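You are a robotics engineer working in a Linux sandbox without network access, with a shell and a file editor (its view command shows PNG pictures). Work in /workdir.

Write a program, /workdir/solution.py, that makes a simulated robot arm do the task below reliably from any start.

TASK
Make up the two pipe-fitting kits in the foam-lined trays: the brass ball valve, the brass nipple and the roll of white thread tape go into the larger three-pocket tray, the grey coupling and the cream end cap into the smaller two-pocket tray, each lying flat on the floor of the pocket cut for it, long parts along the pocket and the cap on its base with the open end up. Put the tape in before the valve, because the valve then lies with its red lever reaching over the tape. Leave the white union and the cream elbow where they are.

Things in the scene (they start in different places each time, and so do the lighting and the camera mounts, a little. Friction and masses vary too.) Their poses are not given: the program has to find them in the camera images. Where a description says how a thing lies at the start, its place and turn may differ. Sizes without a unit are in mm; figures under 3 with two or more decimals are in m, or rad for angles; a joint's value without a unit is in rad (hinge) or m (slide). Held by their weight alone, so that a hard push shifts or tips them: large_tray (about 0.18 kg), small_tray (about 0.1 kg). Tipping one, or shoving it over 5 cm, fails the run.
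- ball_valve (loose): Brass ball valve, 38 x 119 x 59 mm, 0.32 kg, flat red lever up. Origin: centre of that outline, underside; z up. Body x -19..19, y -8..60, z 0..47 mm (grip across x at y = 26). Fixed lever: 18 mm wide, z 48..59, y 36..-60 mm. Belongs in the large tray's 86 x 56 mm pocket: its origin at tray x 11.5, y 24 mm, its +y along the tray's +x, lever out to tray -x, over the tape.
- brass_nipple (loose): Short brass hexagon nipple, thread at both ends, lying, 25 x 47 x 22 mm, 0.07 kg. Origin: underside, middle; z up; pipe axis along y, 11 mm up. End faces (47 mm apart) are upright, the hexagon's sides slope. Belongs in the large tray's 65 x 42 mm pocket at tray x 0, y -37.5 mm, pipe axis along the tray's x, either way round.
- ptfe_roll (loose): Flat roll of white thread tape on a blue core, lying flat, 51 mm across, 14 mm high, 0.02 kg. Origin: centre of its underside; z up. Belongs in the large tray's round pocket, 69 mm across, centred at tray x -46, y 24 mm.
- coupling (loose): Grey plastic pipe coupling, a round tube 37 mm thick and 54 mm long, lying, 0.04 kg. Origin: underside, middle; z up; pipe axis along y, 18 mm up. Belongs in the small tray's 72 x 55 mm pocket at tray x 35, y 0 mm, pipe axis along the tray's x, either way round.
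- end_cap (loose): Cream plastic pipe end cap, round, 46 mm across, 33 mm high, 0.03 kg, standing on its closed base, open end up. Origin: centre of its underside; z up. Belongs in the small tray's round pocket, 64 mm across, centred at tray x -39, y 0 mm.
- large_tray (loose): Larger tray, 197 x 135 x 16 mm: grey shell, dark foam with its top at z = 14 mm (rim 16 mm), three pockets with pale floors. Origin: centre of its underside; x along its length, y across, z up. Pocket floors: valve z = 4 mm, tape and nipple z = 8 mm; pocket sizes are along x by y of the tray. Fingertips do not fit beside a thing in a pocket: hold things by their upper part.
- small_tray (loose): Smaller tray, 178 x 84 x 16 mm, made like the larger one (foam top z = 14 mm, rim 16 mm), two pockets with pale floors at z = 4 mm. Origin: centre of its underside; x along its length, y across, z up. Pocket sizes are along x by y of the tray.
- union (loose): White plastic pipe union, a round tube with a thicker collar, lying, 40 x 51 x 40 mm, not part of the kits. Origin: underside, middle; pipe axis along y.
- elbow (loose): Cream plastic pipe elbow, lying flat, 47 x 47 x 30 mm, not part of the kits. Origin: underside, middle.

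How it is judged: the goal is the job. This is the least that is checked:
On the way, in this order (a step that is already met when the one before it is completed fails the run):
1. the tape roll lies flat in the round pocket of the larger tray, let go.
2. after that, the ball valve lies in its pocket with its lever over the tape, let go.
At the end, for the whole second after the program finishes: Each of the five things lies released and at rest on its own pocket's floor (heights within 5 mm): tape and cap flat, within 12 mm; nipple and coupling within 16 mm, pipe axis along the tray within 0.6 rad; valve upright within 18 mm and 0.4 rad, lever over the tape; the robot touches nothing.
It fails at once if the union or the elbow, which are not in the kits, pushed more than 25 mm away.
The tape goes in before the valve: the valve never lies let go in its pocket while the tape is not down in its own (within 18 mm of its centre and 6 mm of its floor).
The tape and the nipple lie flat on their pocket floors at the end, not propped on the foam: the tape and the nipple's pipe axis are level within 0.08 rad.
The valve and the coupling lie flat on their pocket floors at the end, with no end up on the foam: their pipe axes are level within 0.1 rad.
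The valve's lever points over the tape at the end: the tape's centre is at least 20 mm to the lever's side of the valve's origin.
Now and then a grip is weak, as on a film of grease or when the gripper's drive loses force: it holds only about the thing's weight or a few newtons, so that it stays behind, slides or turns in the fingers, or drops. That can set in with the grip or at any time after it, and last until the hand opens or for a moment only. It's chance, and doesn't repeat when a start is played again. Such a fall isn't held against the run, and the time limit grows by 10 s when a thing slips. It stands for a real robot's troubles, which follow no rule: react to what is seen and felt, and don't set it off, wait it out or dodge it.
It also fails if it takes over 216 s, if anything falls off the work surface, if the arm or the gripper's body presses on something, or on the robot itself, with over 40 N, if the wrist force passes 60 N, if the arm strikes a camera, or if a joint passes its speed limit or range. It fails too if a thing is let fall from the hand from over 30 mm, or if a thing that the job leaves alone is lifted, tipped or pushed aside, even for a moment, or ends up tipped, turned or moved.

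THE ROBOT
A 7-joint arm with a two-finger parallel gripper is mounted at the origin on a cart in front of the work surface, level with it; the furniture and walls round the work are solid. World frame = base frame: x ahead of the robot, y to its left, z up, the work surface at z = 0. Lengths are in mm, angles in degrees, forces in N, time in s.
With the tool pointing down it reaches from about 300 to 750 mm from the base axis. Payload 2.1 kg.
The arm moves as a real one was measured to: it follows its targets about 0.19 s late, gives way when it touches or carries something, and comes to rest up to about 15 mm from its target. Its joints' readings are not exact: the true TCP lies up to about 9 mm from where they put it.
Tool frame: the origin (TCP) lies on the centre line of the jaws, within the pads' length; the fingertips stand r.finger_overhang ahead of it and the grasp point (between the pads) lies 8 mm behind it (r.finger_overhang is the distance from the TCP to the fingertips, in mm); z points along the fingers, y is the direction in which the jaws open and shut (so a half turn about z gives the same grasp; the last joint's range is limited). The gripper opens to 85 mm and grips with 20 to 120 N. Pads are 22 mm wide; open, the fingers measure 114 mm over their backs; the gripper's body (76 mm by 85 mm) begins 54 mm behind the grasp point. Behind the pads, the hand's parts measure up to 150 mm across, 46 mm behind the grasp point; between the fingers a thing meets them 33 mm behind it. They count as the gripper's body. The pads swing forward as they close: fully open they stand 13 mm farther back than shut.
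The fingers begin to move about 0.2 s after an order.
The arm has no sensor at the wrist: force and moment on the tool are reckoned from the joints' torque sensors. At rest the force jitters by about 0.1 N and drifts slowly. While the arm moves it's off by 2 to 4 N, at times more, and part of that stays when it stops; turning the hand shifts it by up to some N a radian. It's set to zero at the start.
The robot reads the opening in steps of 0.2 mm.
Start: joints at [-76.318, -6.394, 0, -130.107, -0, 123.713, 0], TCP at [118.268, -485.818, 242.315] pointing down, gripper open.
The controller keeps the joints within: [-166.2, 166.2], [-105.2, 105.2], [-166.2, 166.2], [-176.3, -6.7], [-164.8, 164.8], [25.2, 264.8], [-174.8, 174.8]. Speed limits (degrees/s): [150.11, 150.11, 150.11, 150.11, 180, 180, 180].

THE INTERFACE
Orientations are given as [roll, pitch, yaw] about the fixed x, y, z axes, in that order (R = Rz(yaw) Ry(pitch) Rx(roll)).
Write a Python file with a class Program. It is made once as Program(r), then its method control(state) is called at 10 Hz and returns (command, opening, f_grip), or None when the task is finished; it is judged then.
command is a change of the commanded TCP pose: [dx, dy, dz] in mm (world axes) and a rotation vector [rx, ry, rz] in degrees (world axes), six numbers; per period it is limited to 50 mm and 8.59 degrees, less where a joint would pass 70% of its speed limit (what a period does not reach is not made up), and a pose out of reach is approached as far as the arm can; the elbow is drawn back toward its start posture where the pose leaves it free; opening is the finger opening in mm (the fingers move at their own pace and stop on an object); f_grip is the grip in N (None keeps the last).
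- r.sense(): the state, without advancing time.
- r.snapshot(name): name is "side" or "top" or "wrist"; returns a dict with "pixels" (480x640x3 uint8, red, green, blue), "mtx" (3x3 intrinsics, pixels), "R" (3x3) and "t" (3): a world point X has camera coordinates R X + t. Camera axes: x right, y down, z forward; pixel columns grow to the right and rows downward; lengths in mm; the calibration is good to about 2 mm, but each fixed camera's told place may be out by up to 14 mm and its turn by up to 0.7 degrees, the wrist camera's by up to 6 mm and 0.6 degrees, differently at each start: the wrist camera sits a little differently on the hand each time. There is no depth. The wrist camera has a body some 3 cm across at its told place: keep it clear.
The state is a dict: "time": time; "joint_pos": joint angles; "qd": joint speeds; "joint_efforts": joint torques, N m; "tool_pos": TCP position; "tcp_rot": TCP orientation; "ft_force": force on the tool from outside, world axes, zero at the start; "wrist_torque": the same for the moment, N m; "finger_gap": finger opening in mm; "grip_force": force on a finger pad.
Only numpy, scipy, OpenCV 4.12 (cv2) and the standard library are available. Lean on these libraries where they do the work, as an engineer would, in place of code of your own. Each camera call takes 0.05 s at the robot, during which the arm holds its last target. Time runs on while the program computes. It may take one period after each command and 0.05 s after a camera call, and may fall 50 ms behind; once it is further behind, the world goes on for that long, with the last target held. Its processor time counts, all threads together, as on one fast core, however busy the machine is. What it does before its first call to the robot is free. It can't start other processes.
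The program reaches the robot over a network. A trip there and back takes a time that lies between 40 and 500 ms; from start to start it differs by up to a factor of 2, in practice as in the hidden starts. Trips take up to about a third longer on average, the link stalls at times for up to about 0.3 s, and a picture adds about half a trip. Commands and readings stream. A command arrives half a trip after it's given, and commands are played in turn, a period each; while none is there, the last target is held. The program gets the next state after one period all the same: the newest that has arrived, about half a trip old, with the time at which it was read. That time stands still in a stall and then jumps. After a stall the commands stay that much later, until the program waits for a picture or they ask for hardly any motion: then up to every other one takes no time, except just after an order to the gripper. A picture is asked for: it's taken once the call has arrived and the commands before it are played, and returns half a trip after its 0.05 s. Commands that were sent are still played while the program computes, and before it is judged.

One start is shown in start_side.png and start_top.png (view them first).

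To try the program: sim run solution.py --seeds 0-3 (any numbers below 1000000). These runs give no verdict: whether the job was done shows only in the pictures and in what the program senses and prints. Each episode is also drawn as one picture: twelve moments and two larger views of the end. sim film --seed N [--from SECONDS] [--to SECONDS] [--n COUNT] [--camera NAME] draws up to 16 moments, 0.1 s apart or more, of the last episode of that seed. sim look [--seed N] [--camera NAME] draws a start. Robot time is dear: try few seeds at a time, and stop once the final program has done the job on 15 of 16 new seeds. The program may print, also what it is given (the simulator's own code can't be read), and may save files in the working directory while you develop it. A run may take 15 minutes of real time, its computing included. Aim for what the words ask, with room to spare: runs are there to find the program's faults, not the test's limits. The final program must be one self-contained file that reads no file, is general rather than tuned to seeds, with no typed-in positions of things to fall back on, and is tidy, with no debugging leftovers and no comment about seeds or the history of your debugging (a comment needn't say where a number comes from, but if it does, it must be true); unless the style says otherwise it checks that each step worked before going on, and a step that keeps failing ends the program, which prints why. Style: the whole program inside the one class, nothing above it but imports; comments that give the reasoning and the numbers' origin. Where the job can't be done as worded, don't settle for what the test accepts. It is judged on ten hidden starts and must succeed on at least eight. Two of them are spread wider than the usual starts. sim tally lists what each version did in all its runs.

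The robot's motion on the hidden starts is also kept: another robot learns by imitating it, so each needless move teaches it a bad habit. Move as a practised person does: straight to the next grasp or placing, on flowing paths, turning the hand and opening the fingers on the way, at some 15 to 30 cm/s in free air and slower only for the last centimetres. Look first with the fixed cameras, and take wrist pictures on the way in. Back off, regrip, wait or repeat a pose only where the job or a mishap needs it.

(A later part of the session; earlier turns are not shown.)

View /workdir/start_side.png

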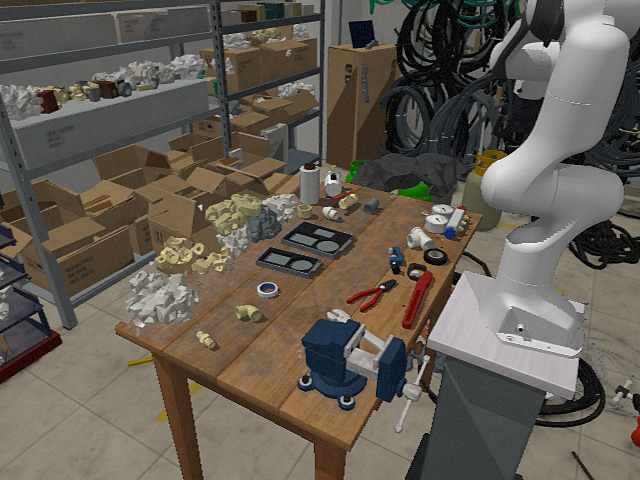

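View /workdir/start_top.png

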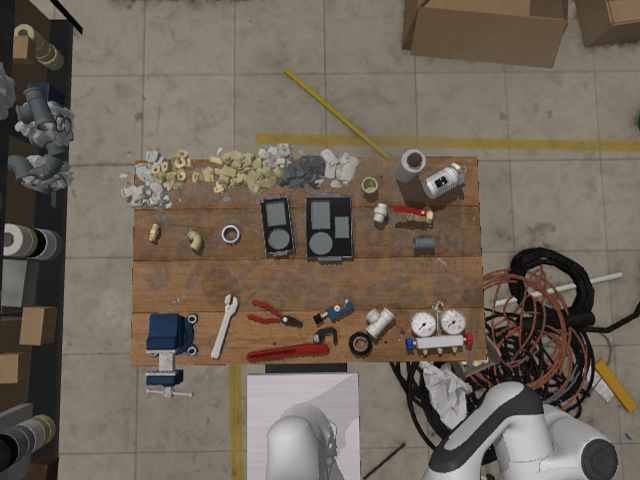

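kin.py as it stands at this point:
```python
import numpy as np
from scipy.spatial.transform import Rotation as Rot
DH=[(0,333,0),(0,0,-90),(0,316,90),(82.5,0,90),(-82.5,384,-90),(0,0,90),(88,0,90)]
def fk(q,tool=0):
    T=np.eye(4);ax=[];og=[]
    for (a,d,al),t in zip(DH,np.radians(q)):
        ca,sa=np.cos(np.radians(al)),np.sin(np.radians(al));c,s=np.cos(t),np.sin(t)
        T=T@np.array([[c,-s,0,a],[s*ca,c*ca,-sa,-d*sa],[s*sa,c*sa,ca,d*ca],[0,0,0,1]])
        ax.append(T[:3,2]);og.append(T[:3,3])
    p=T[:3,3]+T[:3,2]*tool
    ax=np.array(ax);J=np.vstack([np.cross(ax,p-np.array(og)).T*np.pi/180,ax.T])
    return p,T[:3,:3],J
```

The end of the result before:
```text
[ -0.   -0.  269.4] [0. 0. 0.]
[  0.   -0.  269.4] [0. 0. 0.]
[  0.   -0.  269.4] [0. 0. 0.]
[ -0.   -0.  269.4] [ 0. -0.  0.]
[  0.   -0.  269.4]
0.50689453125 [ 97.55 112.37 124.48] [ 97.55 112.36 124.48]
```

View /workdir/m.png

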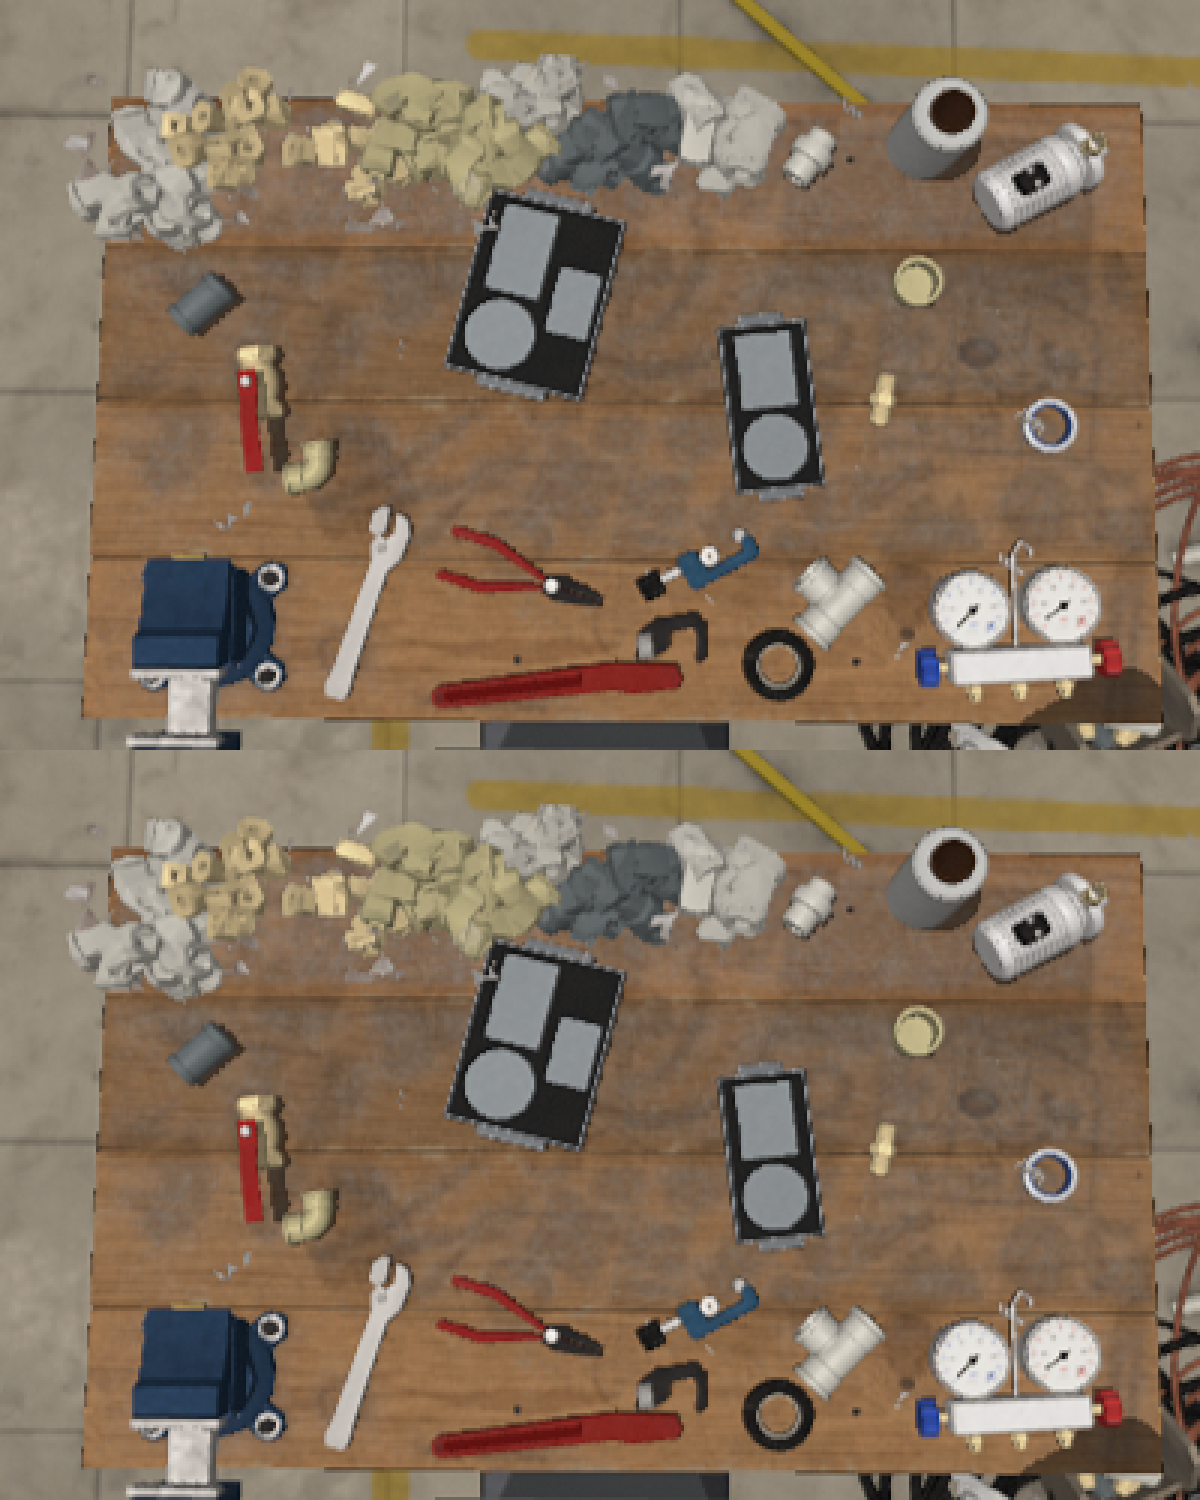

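```bash
cd /workdir; cat > reg.py <<'E'
import pickle,cv2,numpy as np
log,sh=pickle.load(open('d/probe1.pkl','rb')); ref=sh[0][1]
sift=cv2.SIFT_create(contrastThreshold=0.01)
def f(p):
    g=cv2.resize(cv2.cvtColor(p,cv2.COLOR_RGB2GRAY),None,fx=2,fy=2,interpolation=cv2.INTER_CUBIC);m=np.zeros_like(g);m[280:760,230:1000]=255
    k,d=sift.detectAndCompute(g,m);return (np.array([x.pt for x in k])-.5)/2,d
k0,d0=f(ref['pixels']);K=ref['mtx'];C=-ref['R'].T@ref['t']
ray=np.c_[k0,np.ones(len(k0))]@np.linalg.inv(K).T@ref['R'];X=C+ray*((15-C[2])/ray[:,2:])
out=[]
for s in range(60):
    p=cv2.imread(f'L/top{s}.png')[...,::-1].copy();k,d=f(p)
    m=[a for a,b in cv2.BFMatcher().knnMatch(d0,d,k=2) if a.distance<.7*b.distance]
    A=X[[a.queryIdx for a in m]];B=k[[a.trainIdx for a in m]]
    H,i=cv2.findHomography(A[:,:2],B,cv2.RANSAC,1.2);i=i.ravel()>0
    ok,rv,t=cv2.solvePnP(A[i],B[i],K,None,cv2.Rodrigues(ref['R'])[0],ref['t'].reshape(3,1).copy(),True)
    R=cv2.Rodrigues(rv)[0];out.append(dict(pixels=p,mtx=K,R=R,t=t.ravel()))
    if s<5: print(i.sum(),-R.T@t.ravel())
pickle.dump(out,open('tops.pkl','wb'))
def rect(im,z=15):
    G=np.array([[0,-2,850],[-2,0,560],[0,0,1.]]);P=im['mtx']@np.c_[im['R'][:,:2],im['R'][:,2]*z+im['t']]
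    return cv2.warpPerspective(im['pixels'],P@G,(560,270),flags=cv2.WARP_INVERSE_MAP|cv2.INTER_CUBIC)[...,::-1]
r=[rect(o) for o in out]
cv2.imwrite('m0.png',np.vstack([np.hstack(r[i:i+3]) for i in range(6,27,3)]))
a=np.array(r).astype(float);med=np.median(a,0);dv=np.abs(a-med).sum(3).max(0)
cv2.imwrite('m1.png',cv2.resize(np.vstack([med,np.dstack([dv]*3)]).clip(0,255).astype('u1'),None,fx=2,fy=2))
w=[cv2.imread(f'L/wr{s}.png')[290:450,110:640] for s in range(18)]
cv2.imwrite('m.png',np.vstack([np.hstack(w[i:i+3]) for i in range(0,18,3)]))
E
python3 reg.py
```

View /workdir/m0.png

View /workdir/m1.png

View /workdir/m.png

```text
3825 [ 414.57787463  -11.01082054 1346.41318392]
813 [ 425.98669066  -28.85630412 1346.43738352]
890 [ 408.11258179  -27.3797302  1369.42476266]
923 [ 422.33276651  -33.5395859  1365.55158678]
914 [ 422.47110453  -24.5661137  1345.43879809]
```

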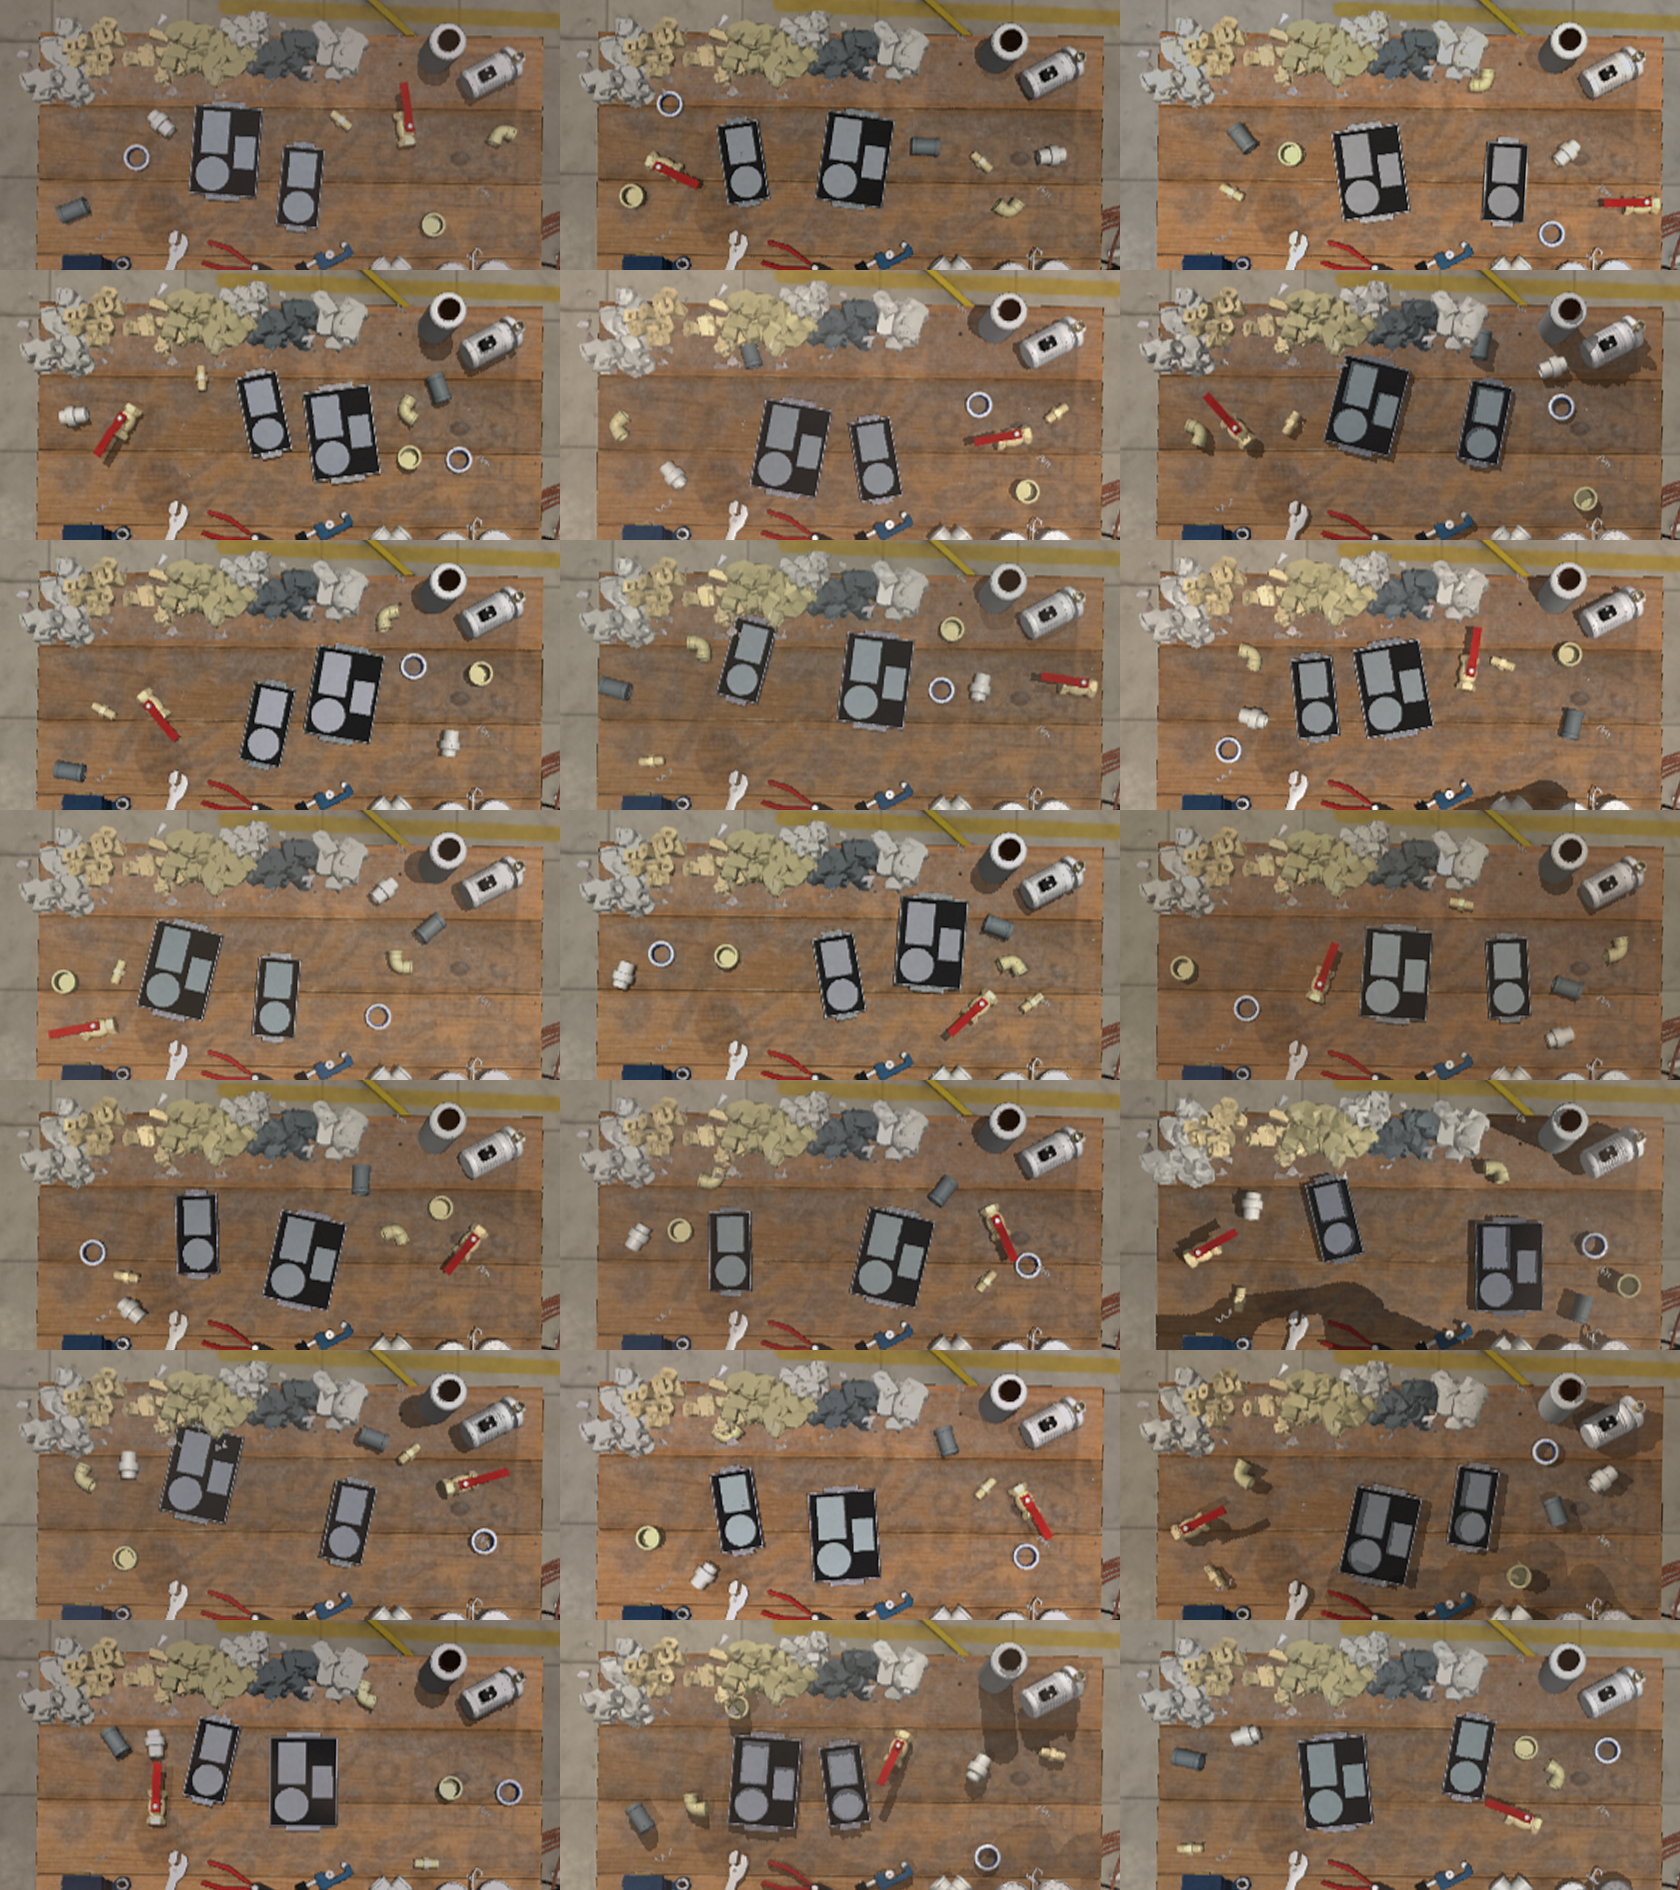

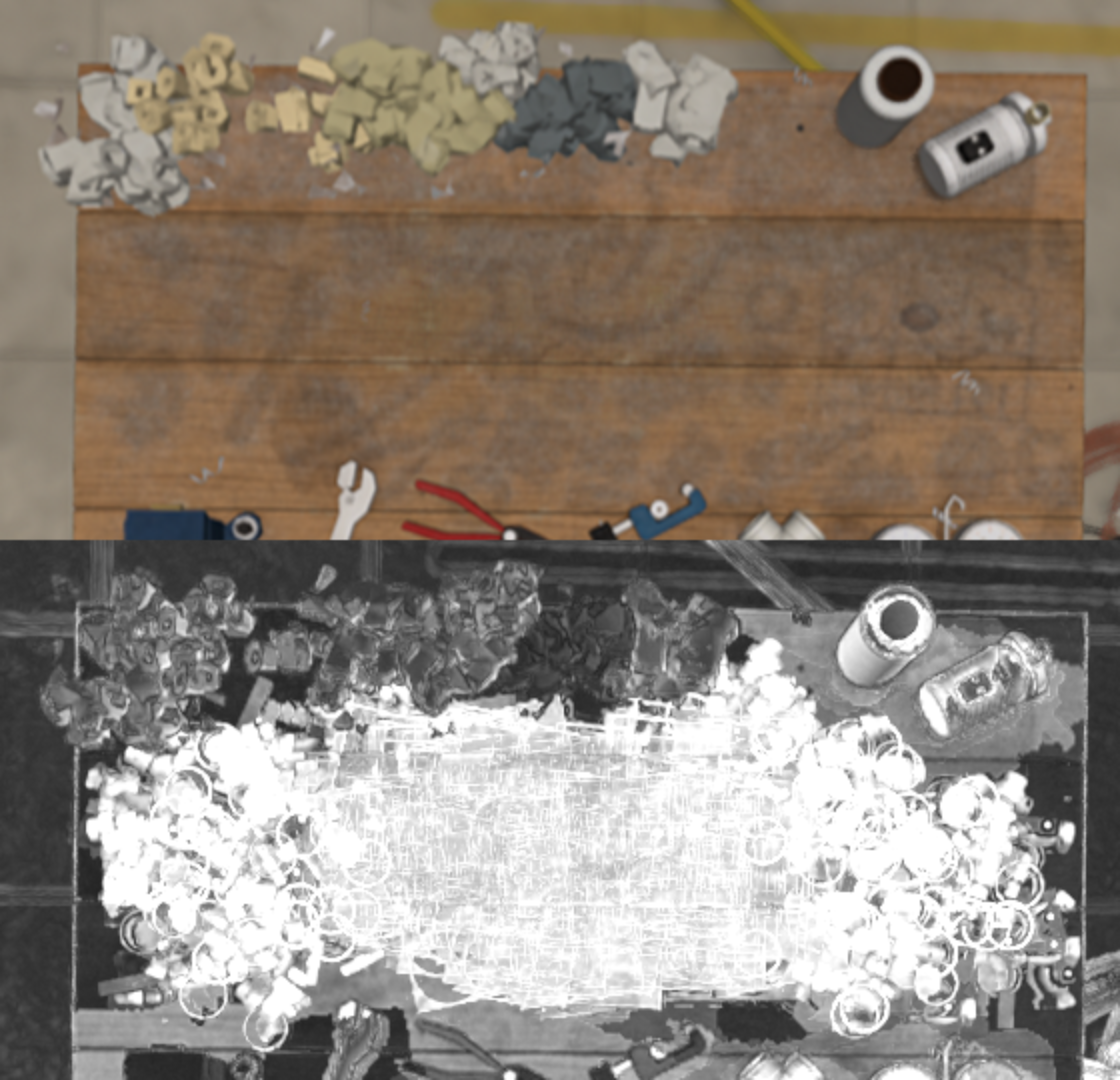

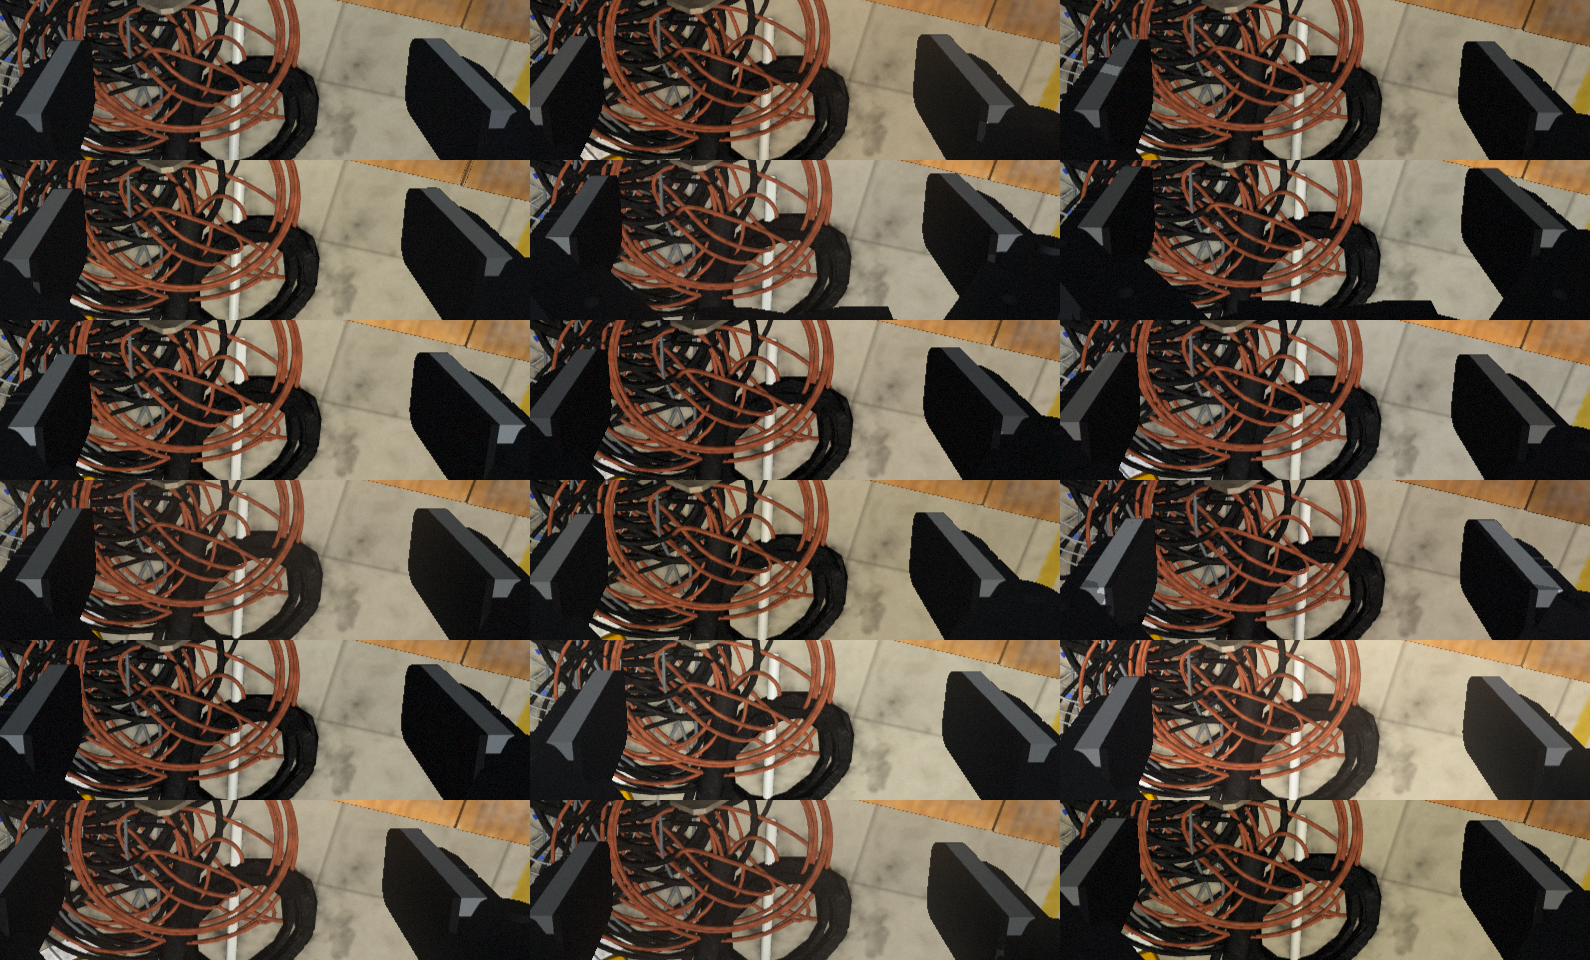

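```bash
cd /workdir; cat > arm1.py <<'E'
from kin import *
import pickle
np.set_printoptions(precision=2,suppress=True,linewidth=200)
log,sh=pickle.load(open('d/probe1.pkl','rb'))
q0=np.array([-76.318, -6.394, 0, -130.107, -0, 123.713, 0])
for k in (0.02,):
  q=log[0][0]['joint_pos'].copy()
  for i,(st,p,rv,op) in enumerate(log):
    for it in range(3):
        P,R,J=fk(q,269.4);e=np.r_[p-P,Rot.from_matrix(Rot.from_rotvec(rv).as_matrix()@R.T).as_rotvec(degrees=True)]
        Ji=np.linalg.pinv(J);q=q+Ji@e
        if it==0:q+=k*(np.eye(7)-Ji@J)@(q0-q)
    if i%3==0 or log[min(i+1,len(log)-1)][0]['time']-st['time']>.4: print(round(st['time'],2),q,q-st['joint_pos'],st['qd'])
E
python3 arm1.py; python3 -c "import matplotlib, numba"; python3 -c "import matplotlib"; which gcc
```

```text
0.0 [ -76.31   -6.29    0.01 -130.14    0.    123.72   -0.01] [ 0.01 -0.    0.01 -0.01  0.    0.   -0.01] [-0.2  -0.08 -0.17 -0.01  0.09  0.31  0.04]
2.13 [ -75.86   -6.44    0.39 -130.43    0.05  123.87   -0.64] [ 0.46 -0.15  0.39 -0.29  0.05  0.15 -0.64] [-0.07  0.14 -0.04 -0.07  0.04 -0.05  0.01]
2.44 [ -74.24   -6.82    1.79 -131.29    0.26  124.36   -2.89] [ 2.08 -0.53  1.79 -1.15  0.26  0.64 -2.89] [-0.14  0.08  0.03  0.09  0.    0.04 -0.1 ]
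2.73 [ -71.23   -6.89    4.35 -132.16    0.64  125.19   -6.91] [ 5.02 -0.6   4.25 -2.01  0.64  1.46 -6.91] [ 1.14  0.02  1.54 -0.33 -0.26 -0.01 -0.36]
3.04 [ -67.19   -5.72    7.86 -131.9     0.97  126.14  -12.24] [  7.88   0.56   6.75  -1.41   0.97   2.42 -11.01] [ 6.32 -0.06  5.03 -1.8  -0.04  0.08 -6.95]
3.34 [ -62.94   -2.74   11.79 -129.65    0.71  126.91  -18.  ] [  9.39   3.55   8.63   1.43   0.7    3.07 -13.73] [ 11.92   0.1    8.32  -2.36  -0.08   1.78 -12.77]
3.63 [ -59.28    1.62   15.46 -125.63   -0.54  127.16  -23.3 ] [  8.94   7.83   9.52   6.03  -0.54   2.49 -14.66] [ 15.88   1.7   10.46  -0.41   0.01   3.08 -16.95]
3.93 [ -56.59    6.07   18.26 -121.13   -2.37  126.86  -27.42] [  6.56  10.95   9.2   10.38  -2.37   0.74 -13.32] [ 17.31   7.47  10.2    3.41   0.15   4.59 -19.44]
4.24 [ -54.97    9.25   19.92 -117.75   -3.9   126.39  -29.96] [  3.29  10.87   8.25  11.15  -3.9   -0.48 -10.09] [ 15.47  13.51   7.56  12.72   0.07   0.92 -19.37]
4.53 [ -54.41   10.54   20.59 -116.35   -4.57  126.14  -30.92] [-0.49  7.9   7.19  8.4  -4.36 -0.8  -5.87] [ 13.55  14.72   3.77  14.68  -3.18   0.09 -15.46]
4.84 [ -54.45   10.65   20.73 -116.23   -4.64  126.11  -30.98] [-4.15  3.99  6.81  4.42 -3.39 -0.82 -2.01] [  9.7   10.74  -0.17  11.21  -2.86   0.01 -10.08]
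5.12 [ -54.53   10.66   20.82 -116.23   -4.67  126.11  -30.97] [-6.15  1.79  6.9   2.08 -2.93 -0.82  0.03] [ 4.23  4.75  0.05  5.15 -0.7  -0.17 -4.23]
5.43 [ -54.61   10.66   20.91 -116.23   -4.69  126.11  -30.95] [-7.49  1.12  7.81  1.29 -2.92 -0.82  0.85] [ 4.11  0.32 -4.52  0.79  0.03  0.04 -1.33]
5.64 [ -54.65   10.66   20.97 -116.26   -4.7   126.14  -30.91] [-8.36  1.11  8.8   1.19 -2.93 -0.79  1.09] [ 4.03  0.07 -4.25  0.16  0.04  0.06 -0.47]
6.45 [ -54.55   10.65   21.08 -116.48   -4.73  126.33  -30.68] [-10.64   1.09  11.33   0.91  -2.96  -0.6    1.48] [ 0.16 -0.   -0.17  0.16  0.17  0.11 -0.15]
6.73 [ -53.16   10.59   22.07 -118.8    -5.06  128.52  -27.96] [-9.27  1.04 12.34 -1.41 -3.29  1.59  4.21] [ 0.24  0.22  0.02  0.07  0.03  0.   -0.03]
7.03 [ -50.3    11.26   23.76 -122.2    -6.11  132.36  -22.5 ] [-6.63  1.71 14.25 -4.8  -4.34  5.43  9.67] [ 2.42 -0.01 -1.9   0.09  0.06 -0.04  0.14]
7.34 [ -47.42   12.71   25.08 -124.26   -7.66  135.55  -17.08] [-5.24  2.88 15.95 -6.73 -5.89  8.61 14.93] [ 8.14  1.84  0.07 -2.75  0.05  0.89  4.84]
7.65 [ -46.28   13.47   25.54 -124.79   -8.42  136.68  -14.89] [-8.03  3.09 16.4  -4.64 -6.65  6.99 13.45] [ 16.17   2.53  -0.02 -11.24   0.02  13.39  16.29]
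7.95 [ -46.32   13.5    25.62 -124.8    -8.46  136.7   -14.82] [-12.56   2.13  16.08  -1.68  -6.69   3.18   8.53] [13.04  3.64  1.24 -7.42  0.09 11.02 14.86]
8.26 [ -46.4    13.51   25.7  -124.8    -8.49  136.7   -14.8 ] [-15.48   1.23  16.09  -0.38  -6.72   1.01   5.54] [ 4.45  1.68  0.08 -1.57 -0.04  2.96  4.37]
8.56 [ -46.46   13.51   25.77 -124.8    -8.52  136.7   -14.78] [-16.12   1.12  16.4   -0.27  -6.75   0.71   5.17] [ 1.8   0.09 -2.78  0.19 -0.03  0.15 -0.21]
8.65 [ -46.46   13.47   25.82 -124.84   -8.5   136.69  -14.74] [-16.31   1.08  16.71  -0.3   -6.73   0.69   5.22] [ 2.32  0.07 -3.14 -0.18  0.15 -0.03  0.24]
9.55 [ -46.03   12.47   26.43 -125.54   -8.02  136.47  -13.99] [-17.63   0.08  19.09  -1.01  -6.25   0.42   5.97] [-0.06 -0.03 -0.21  0.06 -0.14 -0.05 -0.02]
9.83 [ -43.71    8.11   29.25 -128.15   -5.6   135.1   -10.41] [-15.32  -4.28  21.91  -3.62  -3.83  -0.95   9.54] [-0.06  0.15 -0.26 -0.12 -0.05 -0.06  0.03]
10.14 [ -40.06    3.06   33.25 -129.79   -2.27  132.34   -5.  ] [-12.24  -9.33  26.15  -5.26  -0.5   -3.72  14.78] [ 4.34  0.05 -0.06 -0.06 -0.03  0.02  3.5 ]
10.44 [ -37.35    0.48   36.11 -129.52   -0.37  129.91   -0.69] [-12.81 -10.7   28.89  -4.13   1.4   -6.14  15.78] [ 16.07 -10.92   3.52  -7.32  -0.07   0.01  18.74]
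10.72 [ -36.81    0.04   36.82 -129.3    -0.03  129.33    0.34] [-17.12  -6.96  27.57  -1.75   1.62  -5.55  10.29] [ 18.64 -17.06   9.49  -6.47   1.67  -9.6   25.72]
11.02 [ -36.89    0.04   36.89 -129.3    -0.03  129.33    0.34] [-22.22  -2.73  25.36  -0.67   1.08  -2.68   3.5 ] [13.47 -9.51  4.45 -1.13  1.28 -7.65 17.05]
11.35 [ -36.97    0.04   36.97 -129.3    -0.03  129.33    0.34] [-24.97  -1.26  25.06  -0.6    0.88  -1.37   0.49] [ 1.75 -0.43  0.03  0.13  0.17 -0.61  2.08]
11.65 [ -37.04    0.04   37.04 -129.3    -0.03  129.33    0.24] [-25.53  -1.26  25.68  -0.53   0.88  -1.36   0.28] [ 3.08  0.02 -3.74 -0.18  0.01  0.03  0.05]
12.62 [ -37.1     0.04   37.11 -129.3    -0.03  129.33   -4.87] [-27.7   -1.26  27.85  -0.53   0.86  -1.36  -4.83] [ 0.01 -0.14  0.01 -0.13 -0.01  0.02  0.02]
12.92 [ -37.17    0.04   37.18 -129.3    -0.03  129.33  -20.82] [-27.82  -1.26  27.98  -0.53   0.86  -1.36 -20.79] [ 1.44  0.15 -1.39 -0.09 -0.04  0.07  0.09]
13.21 [ -37.24    0.04   37.24 -129.3    -0.03  129.33  -44.66] [-28.66  -1.26  28.68  -0.53   0.86  -1.36 -43.46] [  3.16   0.02  -2.4   -0.02   0.06  -0.03 -17.02]
13.53 [ -37.31    0.04   37.31 -129.3    -0.03  129.33  -68.49] [-29.59  -1.26  29.59  -0.53   0.86  -1.36 -55.51] [  2.33   0.04  -2.59  -0.05  -0.03   0.15 -54.96]
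13.82 [ -37.36    0.04   37.37 -129.3    -0.03  129.33  -84.45] [-30.32  -1.26  30.37  -0.53   0.86  -1.36 -51.05] [  2.24  -0.01  -2.27   0.22   0.15   0.07 -79.42]
14.12 [ -37.41    0.04   37.42 -129.3    -0.03  129.33  -89.55] [-31.    -1.26  31.08  -0.53   0.83  -1.32 -31.95] [  2.02   0.04  -2.21  -0.02   0.42  -0.41 -77.64]
14.43 [ -37.46    0.04   37.46 -129.3    -0.03  129.33  -89.66] [-31.62  -1.26  31.71  -0.53   0.76  -1.24 -12.49] [  1.6    0.04  -1.48  -0.01   0.08  -0.46 -50.41]
14.72 [ -37.5     0.04   37.51 -129.3    -0.03  129.33  -89.66] [-32.17  -1.26  32.25  -0.53   0.74  -1.18  -2.91] [  1.64  -0.08  -1.6   -0.11   0.04  -0.1  -15.37]
15.0 [ -37.54    0.04   37.55 -129.3    -0.03  129.33  -89.66] [-32.63  -1.26  32.69  -0.53   0.74  -1.17  -1.15] [ 1.65  0.09 -1.25 -0.09  0.07 -0.02 -1.58]
15.12 [ -37.56    0.04   37.56 -129.3    -0.03  129.33  -89.62] [-32.82  -1.26  32.88  -0.53   0.74  -1.17  -0.99] [ 1.39  0.03 -1.28  0.05 -0.05 -0.09 -0.56]
16.0 [ -37.58    0.04   37.58 -129.3    -0.03  129.33  -88.67] [-33.62  -1.26  33.67  -0.53   0.74  -1.17   0.03] [-0.01 -0.09 -0.01 -0.01 -0.01 -0.16 -0.02]
16.32 [ -37.62    0.04   37.62 -129.3    -0.03  129.33  -82.76] [-33.65  -1.26  33.7   -0.53   0.74  -1.17   5.93] [ 0.02  0.15 -0.06  0.04  0.06  0.24  0.03]
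16.62 [ -37.64    0.04   37.65 -129.3    -0.03  129.33  -69.64] [-33.84  -1.26  33.92  -0.53   0.7   -1.17  19.05] [ 0.85 -0.04 -1.26 -0.01  0.81  0.15  0.1 ]
16.93 [ -37.67    0.04   37.67 -129.3    -0.03  129.33  -49.3 ] [-34.03  -1.26  34.28  -0.53   0.48  -1.17  37.35] [ 0.6   0.04 -0.9  -0.14  0.23  0.08 18.64]
17.23 [ -37.68    0.04   37.69 -129.3    -0.03  129.33  -23.44] [-34.32  -1.26  34.53  -0.53   0.47  -1.17  53.9 ] [ 0.87 -0.06 -0.76 -0.11  0.12  0.06 43.81]
17.52 [ -37.7     0.04   37.7  -129.3    -0.03  129.33    5.16] [-34.56  -1.26  34.76  -0.53   0.47  -1.17  66.34] [ 0.54  0.14 -0.66  0.06 -0.2  -0.15 67.37]
17.82 [ -37.71    0.04   37.72 -129.3    -0.03  129.33   33.2 ] [-34.77  -1.26  34.96  -0.53   0.47  -1.17  71.44] [ 0.68 -0.02 -0.44  0.02 -0.03 -0.05 83.85]
18.12 [ -37.73    0.04   37.73 -129.3    -0.03  129.33   57.49] [-34.97  -1.26  35.12  -0.53   0.47  -1.17  70.18] [ 0.62  0.02 -0.48 -0.04  0.27 -0.05 85.93]
18.42 [ -37.74    0.04   37.75 -129.3    -0.03  129.33   75.54] [-35.14  -1.26  35.28  -0.53   0.47  -1.17  63.14] [ 0.46 -0.23 -0.4  -0.01 -0.07  0.01 86.41]
18.73 [ -37.76    0.04   37.77 -129.3    -0.03  129.33   86.15] [-35.31  -1.26  35.42  -0.53   0.47  -1.17  47.61] [ 0.47  0.12 -0.27  0.07  0.05 -0.04 80.66]
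19.02 [ -37.78    0.04   37.78 -129.3    -0.03  129.33   90.03] [-35.46  -1.26  35.56  -0.53   0.47  -1.17  30.59] [ 0.53  0.27 -0.33 -0.05  0.    0.06 61.31]
19.33 [ -37.8     0.04   37.8  -129.3    -0.03  129.33   90.34] [-35.61  -1.26  35.71  -0.53   0.47  -1.14  15.49] [ 0.41 -0.04 -0.35  0.04  0.06 -0.15 35.63]
19.62 [ -37.82    0.04   37.82 -129.3    -0.03  129.33   90.34] [-35.74  -1.26  35.84  -0.53   0.47  -1.1    8.4 ] [ 0.44 -0.07 -0.35  0.06  0.06  0.02 13.87]
19.91 [ -37.84    0.04   37.84 -129.3    -0.03  129.33   90.34] [-35.85  -1.26  35.97  -0.53   0.47  -1.08   6.44] [ 0.35  0.08 -0.55  0.2  -0.09  0.03  2.09]
20.13 [ -37.84    0.04   37.86 -129.3    -0.03  129.33   90.31] [-35.92  -1.26  36.07  -0.53   0.47  -1.08   6.2 ] [ 0.27 -0.17 -0.35  0.12 -0.17 -0.08  0.24]
20.93 [ -37.77    0.04   37.94 -129.3    -0.03  129.33   90.1 ] [-36.04  -1.26  36.33  -0.53   0.47  -1.08   5.95] [-0.04 -0.02 -0.07 -0.04  0.05  0.09 -0.09]
21.23 [ -36.81    0.11   38.93 -129.23   -0.09  129.32   87.28] [-35.08  -1.19  37.32  -0.46   0.41  -1.09   3.13] [-0.09 -0.02  0.11  0.12  0.03  0.05  0.03]
21.54 [ -34.4     0.85   41.37 -128.54   -0.72  129.18   80.59] [-32.72  -0.45  39.76   0.22  -0.22  -1.23  -3.55] [ 0.56 -0.1  -0.03 -0.02 -0.01 -0.08 -0.18]
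21.85 [ -30.74    3.55   44.95 -126.16   -3.21  128.63   71.51] [-30.17   2.25  43.34   2.61  -2.71  -1.78 -11.9 ] [  7.17  -0.02   0.17  -0.23  -0.01  -0.08 -10.03]
22.15 [ -26.06    9.03   48.47 -121.47   -8.48  127.19   62.5 ] [-27.92   7.73  45.6    7.29  -7.98  -3.22 -15.78] [  9.66   0.13   7.73   0.03  -0.06  -0.04 -24.1 ]
22.44 [ -20.47   15.77   50.32 -115.44  -14.75  124.76   54.77] [-25.84  14.42  44.67  13.02 -14.25  -5.65 -14.67] [ 13.83   1.47  11.     4.07  -0.09   0.1  -35.62]
22.73 [ -15.52   20.74   50.45 -110.4   -18.89  122.5    48.98] [-25.14  17.54  41.66  15.36 -18.39  -7.48  -9.17] [ 14.7   10.81  10.48  13.75   0.09  -2.5  -41.03]
23.04 [ -12.85   22.56   49.75 -108.16  -20.1   121.56   46.2 ] [-26.77  15.21  38.21  12.35 -18.65  -7.26  -0.03] [ 12.91  14.47   7.12  18.87  -4.47  -4.92 -35.75]
23.34 [ -11.89   22.38   48.81 -108.    -19.66  121.61   45.61] [-29.26  10.91  35.9    7.12 -16.96  -5.74   8.49] [  9.83  11.87   1.93  15.95  -3.29  -4.62 -24.74]
23.64 [ -11.15   22.05   47.93 -108.03  -19.13  121.74   45.27] [-30.76   7.9   34.91   3.5  -15.86  -4.53  13.36] [  4.51   5.69   0.01   7.84  -0.53  -2.24 -10.53]
23.94 [ -10.46   21.76   47.13 -108.06  -18.66  121.85   44.97] [-31.     6.82  34.51   2.33 -15.37  -4.04  14.63] [ 3.3   0.44 -3.91  0.94  0.14 -0.37 -2.33]
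24.14 [ -10.02   21.65   46.6  -108.11  -18.42  122.     44.82] [-31.29   6.68  34.83   2.18 -15.13  -3.85  14.76] [ 3.81  0.14 -3.92  0.09  0.05 -0.04 -1.1 ]
24.93 [  -9.68   21.88   46.19 -108.34  -18.59  122.47   44.92] [-33.25   6.91  36.81   1.87 -15.3   -3.38  15.11] [ 0.38 -0.04 -0.23  0.12 -0.01 -0.1  -0.02]
25.23 [  -7.79   24.63   43.79 -110.02  -21.    126.43   46.44] [-31.37   9.66  34.44   0.19 -17.71   0.58  16.64] [ 0.03  0.02  0.08 -0.12  0.01 -0.04 -0.02]
25.53 [  -5.66   27.65   41.07 -111.1   -23.53  130.19   48.01] [-29.52  12.66  32.03  -0.89 -20.24   4.34  18.25] [ 2.19  0.65 -2.51 -0.02  0.01 -0.14 -0.15]
25.82 [  -4.86   27.86   40.12 -111.23  -23.43  130.78   47.95] [-29.6   11.41  32.    -0.94 -20.14   4.52  18.19] [ 3.39 10.05 -3.6  -2.02 -0.05  9.32  0.04]
26.13 [  -4.32   27.64   39.51 -111.26  -22.99  130.9    47.67] [-30.     7.31  32.47   0.27 -19.7    0.02  17.91] [ 2.67 11.81 -3.26 -2.98 -0.08 13.71  0.05]
26.43 [  -3.82   27.44   38.95 -111.29  -22.58  131.01   47.41] [-30.22   5.25  32.71   0.51 -19.29  -1.87  17.65] [ 2.01  0.34 -2.16 -0.01  0.08  0.99 -0.11]
Traceback (most recent call last):
  File "<string>", line 1, in <module>
    import matplotlib, numba
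ModuleNotFoundError: No module named 'matplotlib'
Traceback (most recent call last):
  File "<string>", line 1, in <module>
    import matplotlib
ModuleNotFoundError: No module named 'matplotlib'
which: no gcc in (/usr/local/sbin:/usr/local/bin:/usr/sbin:/usr/bin:/sbin:/bin)
```

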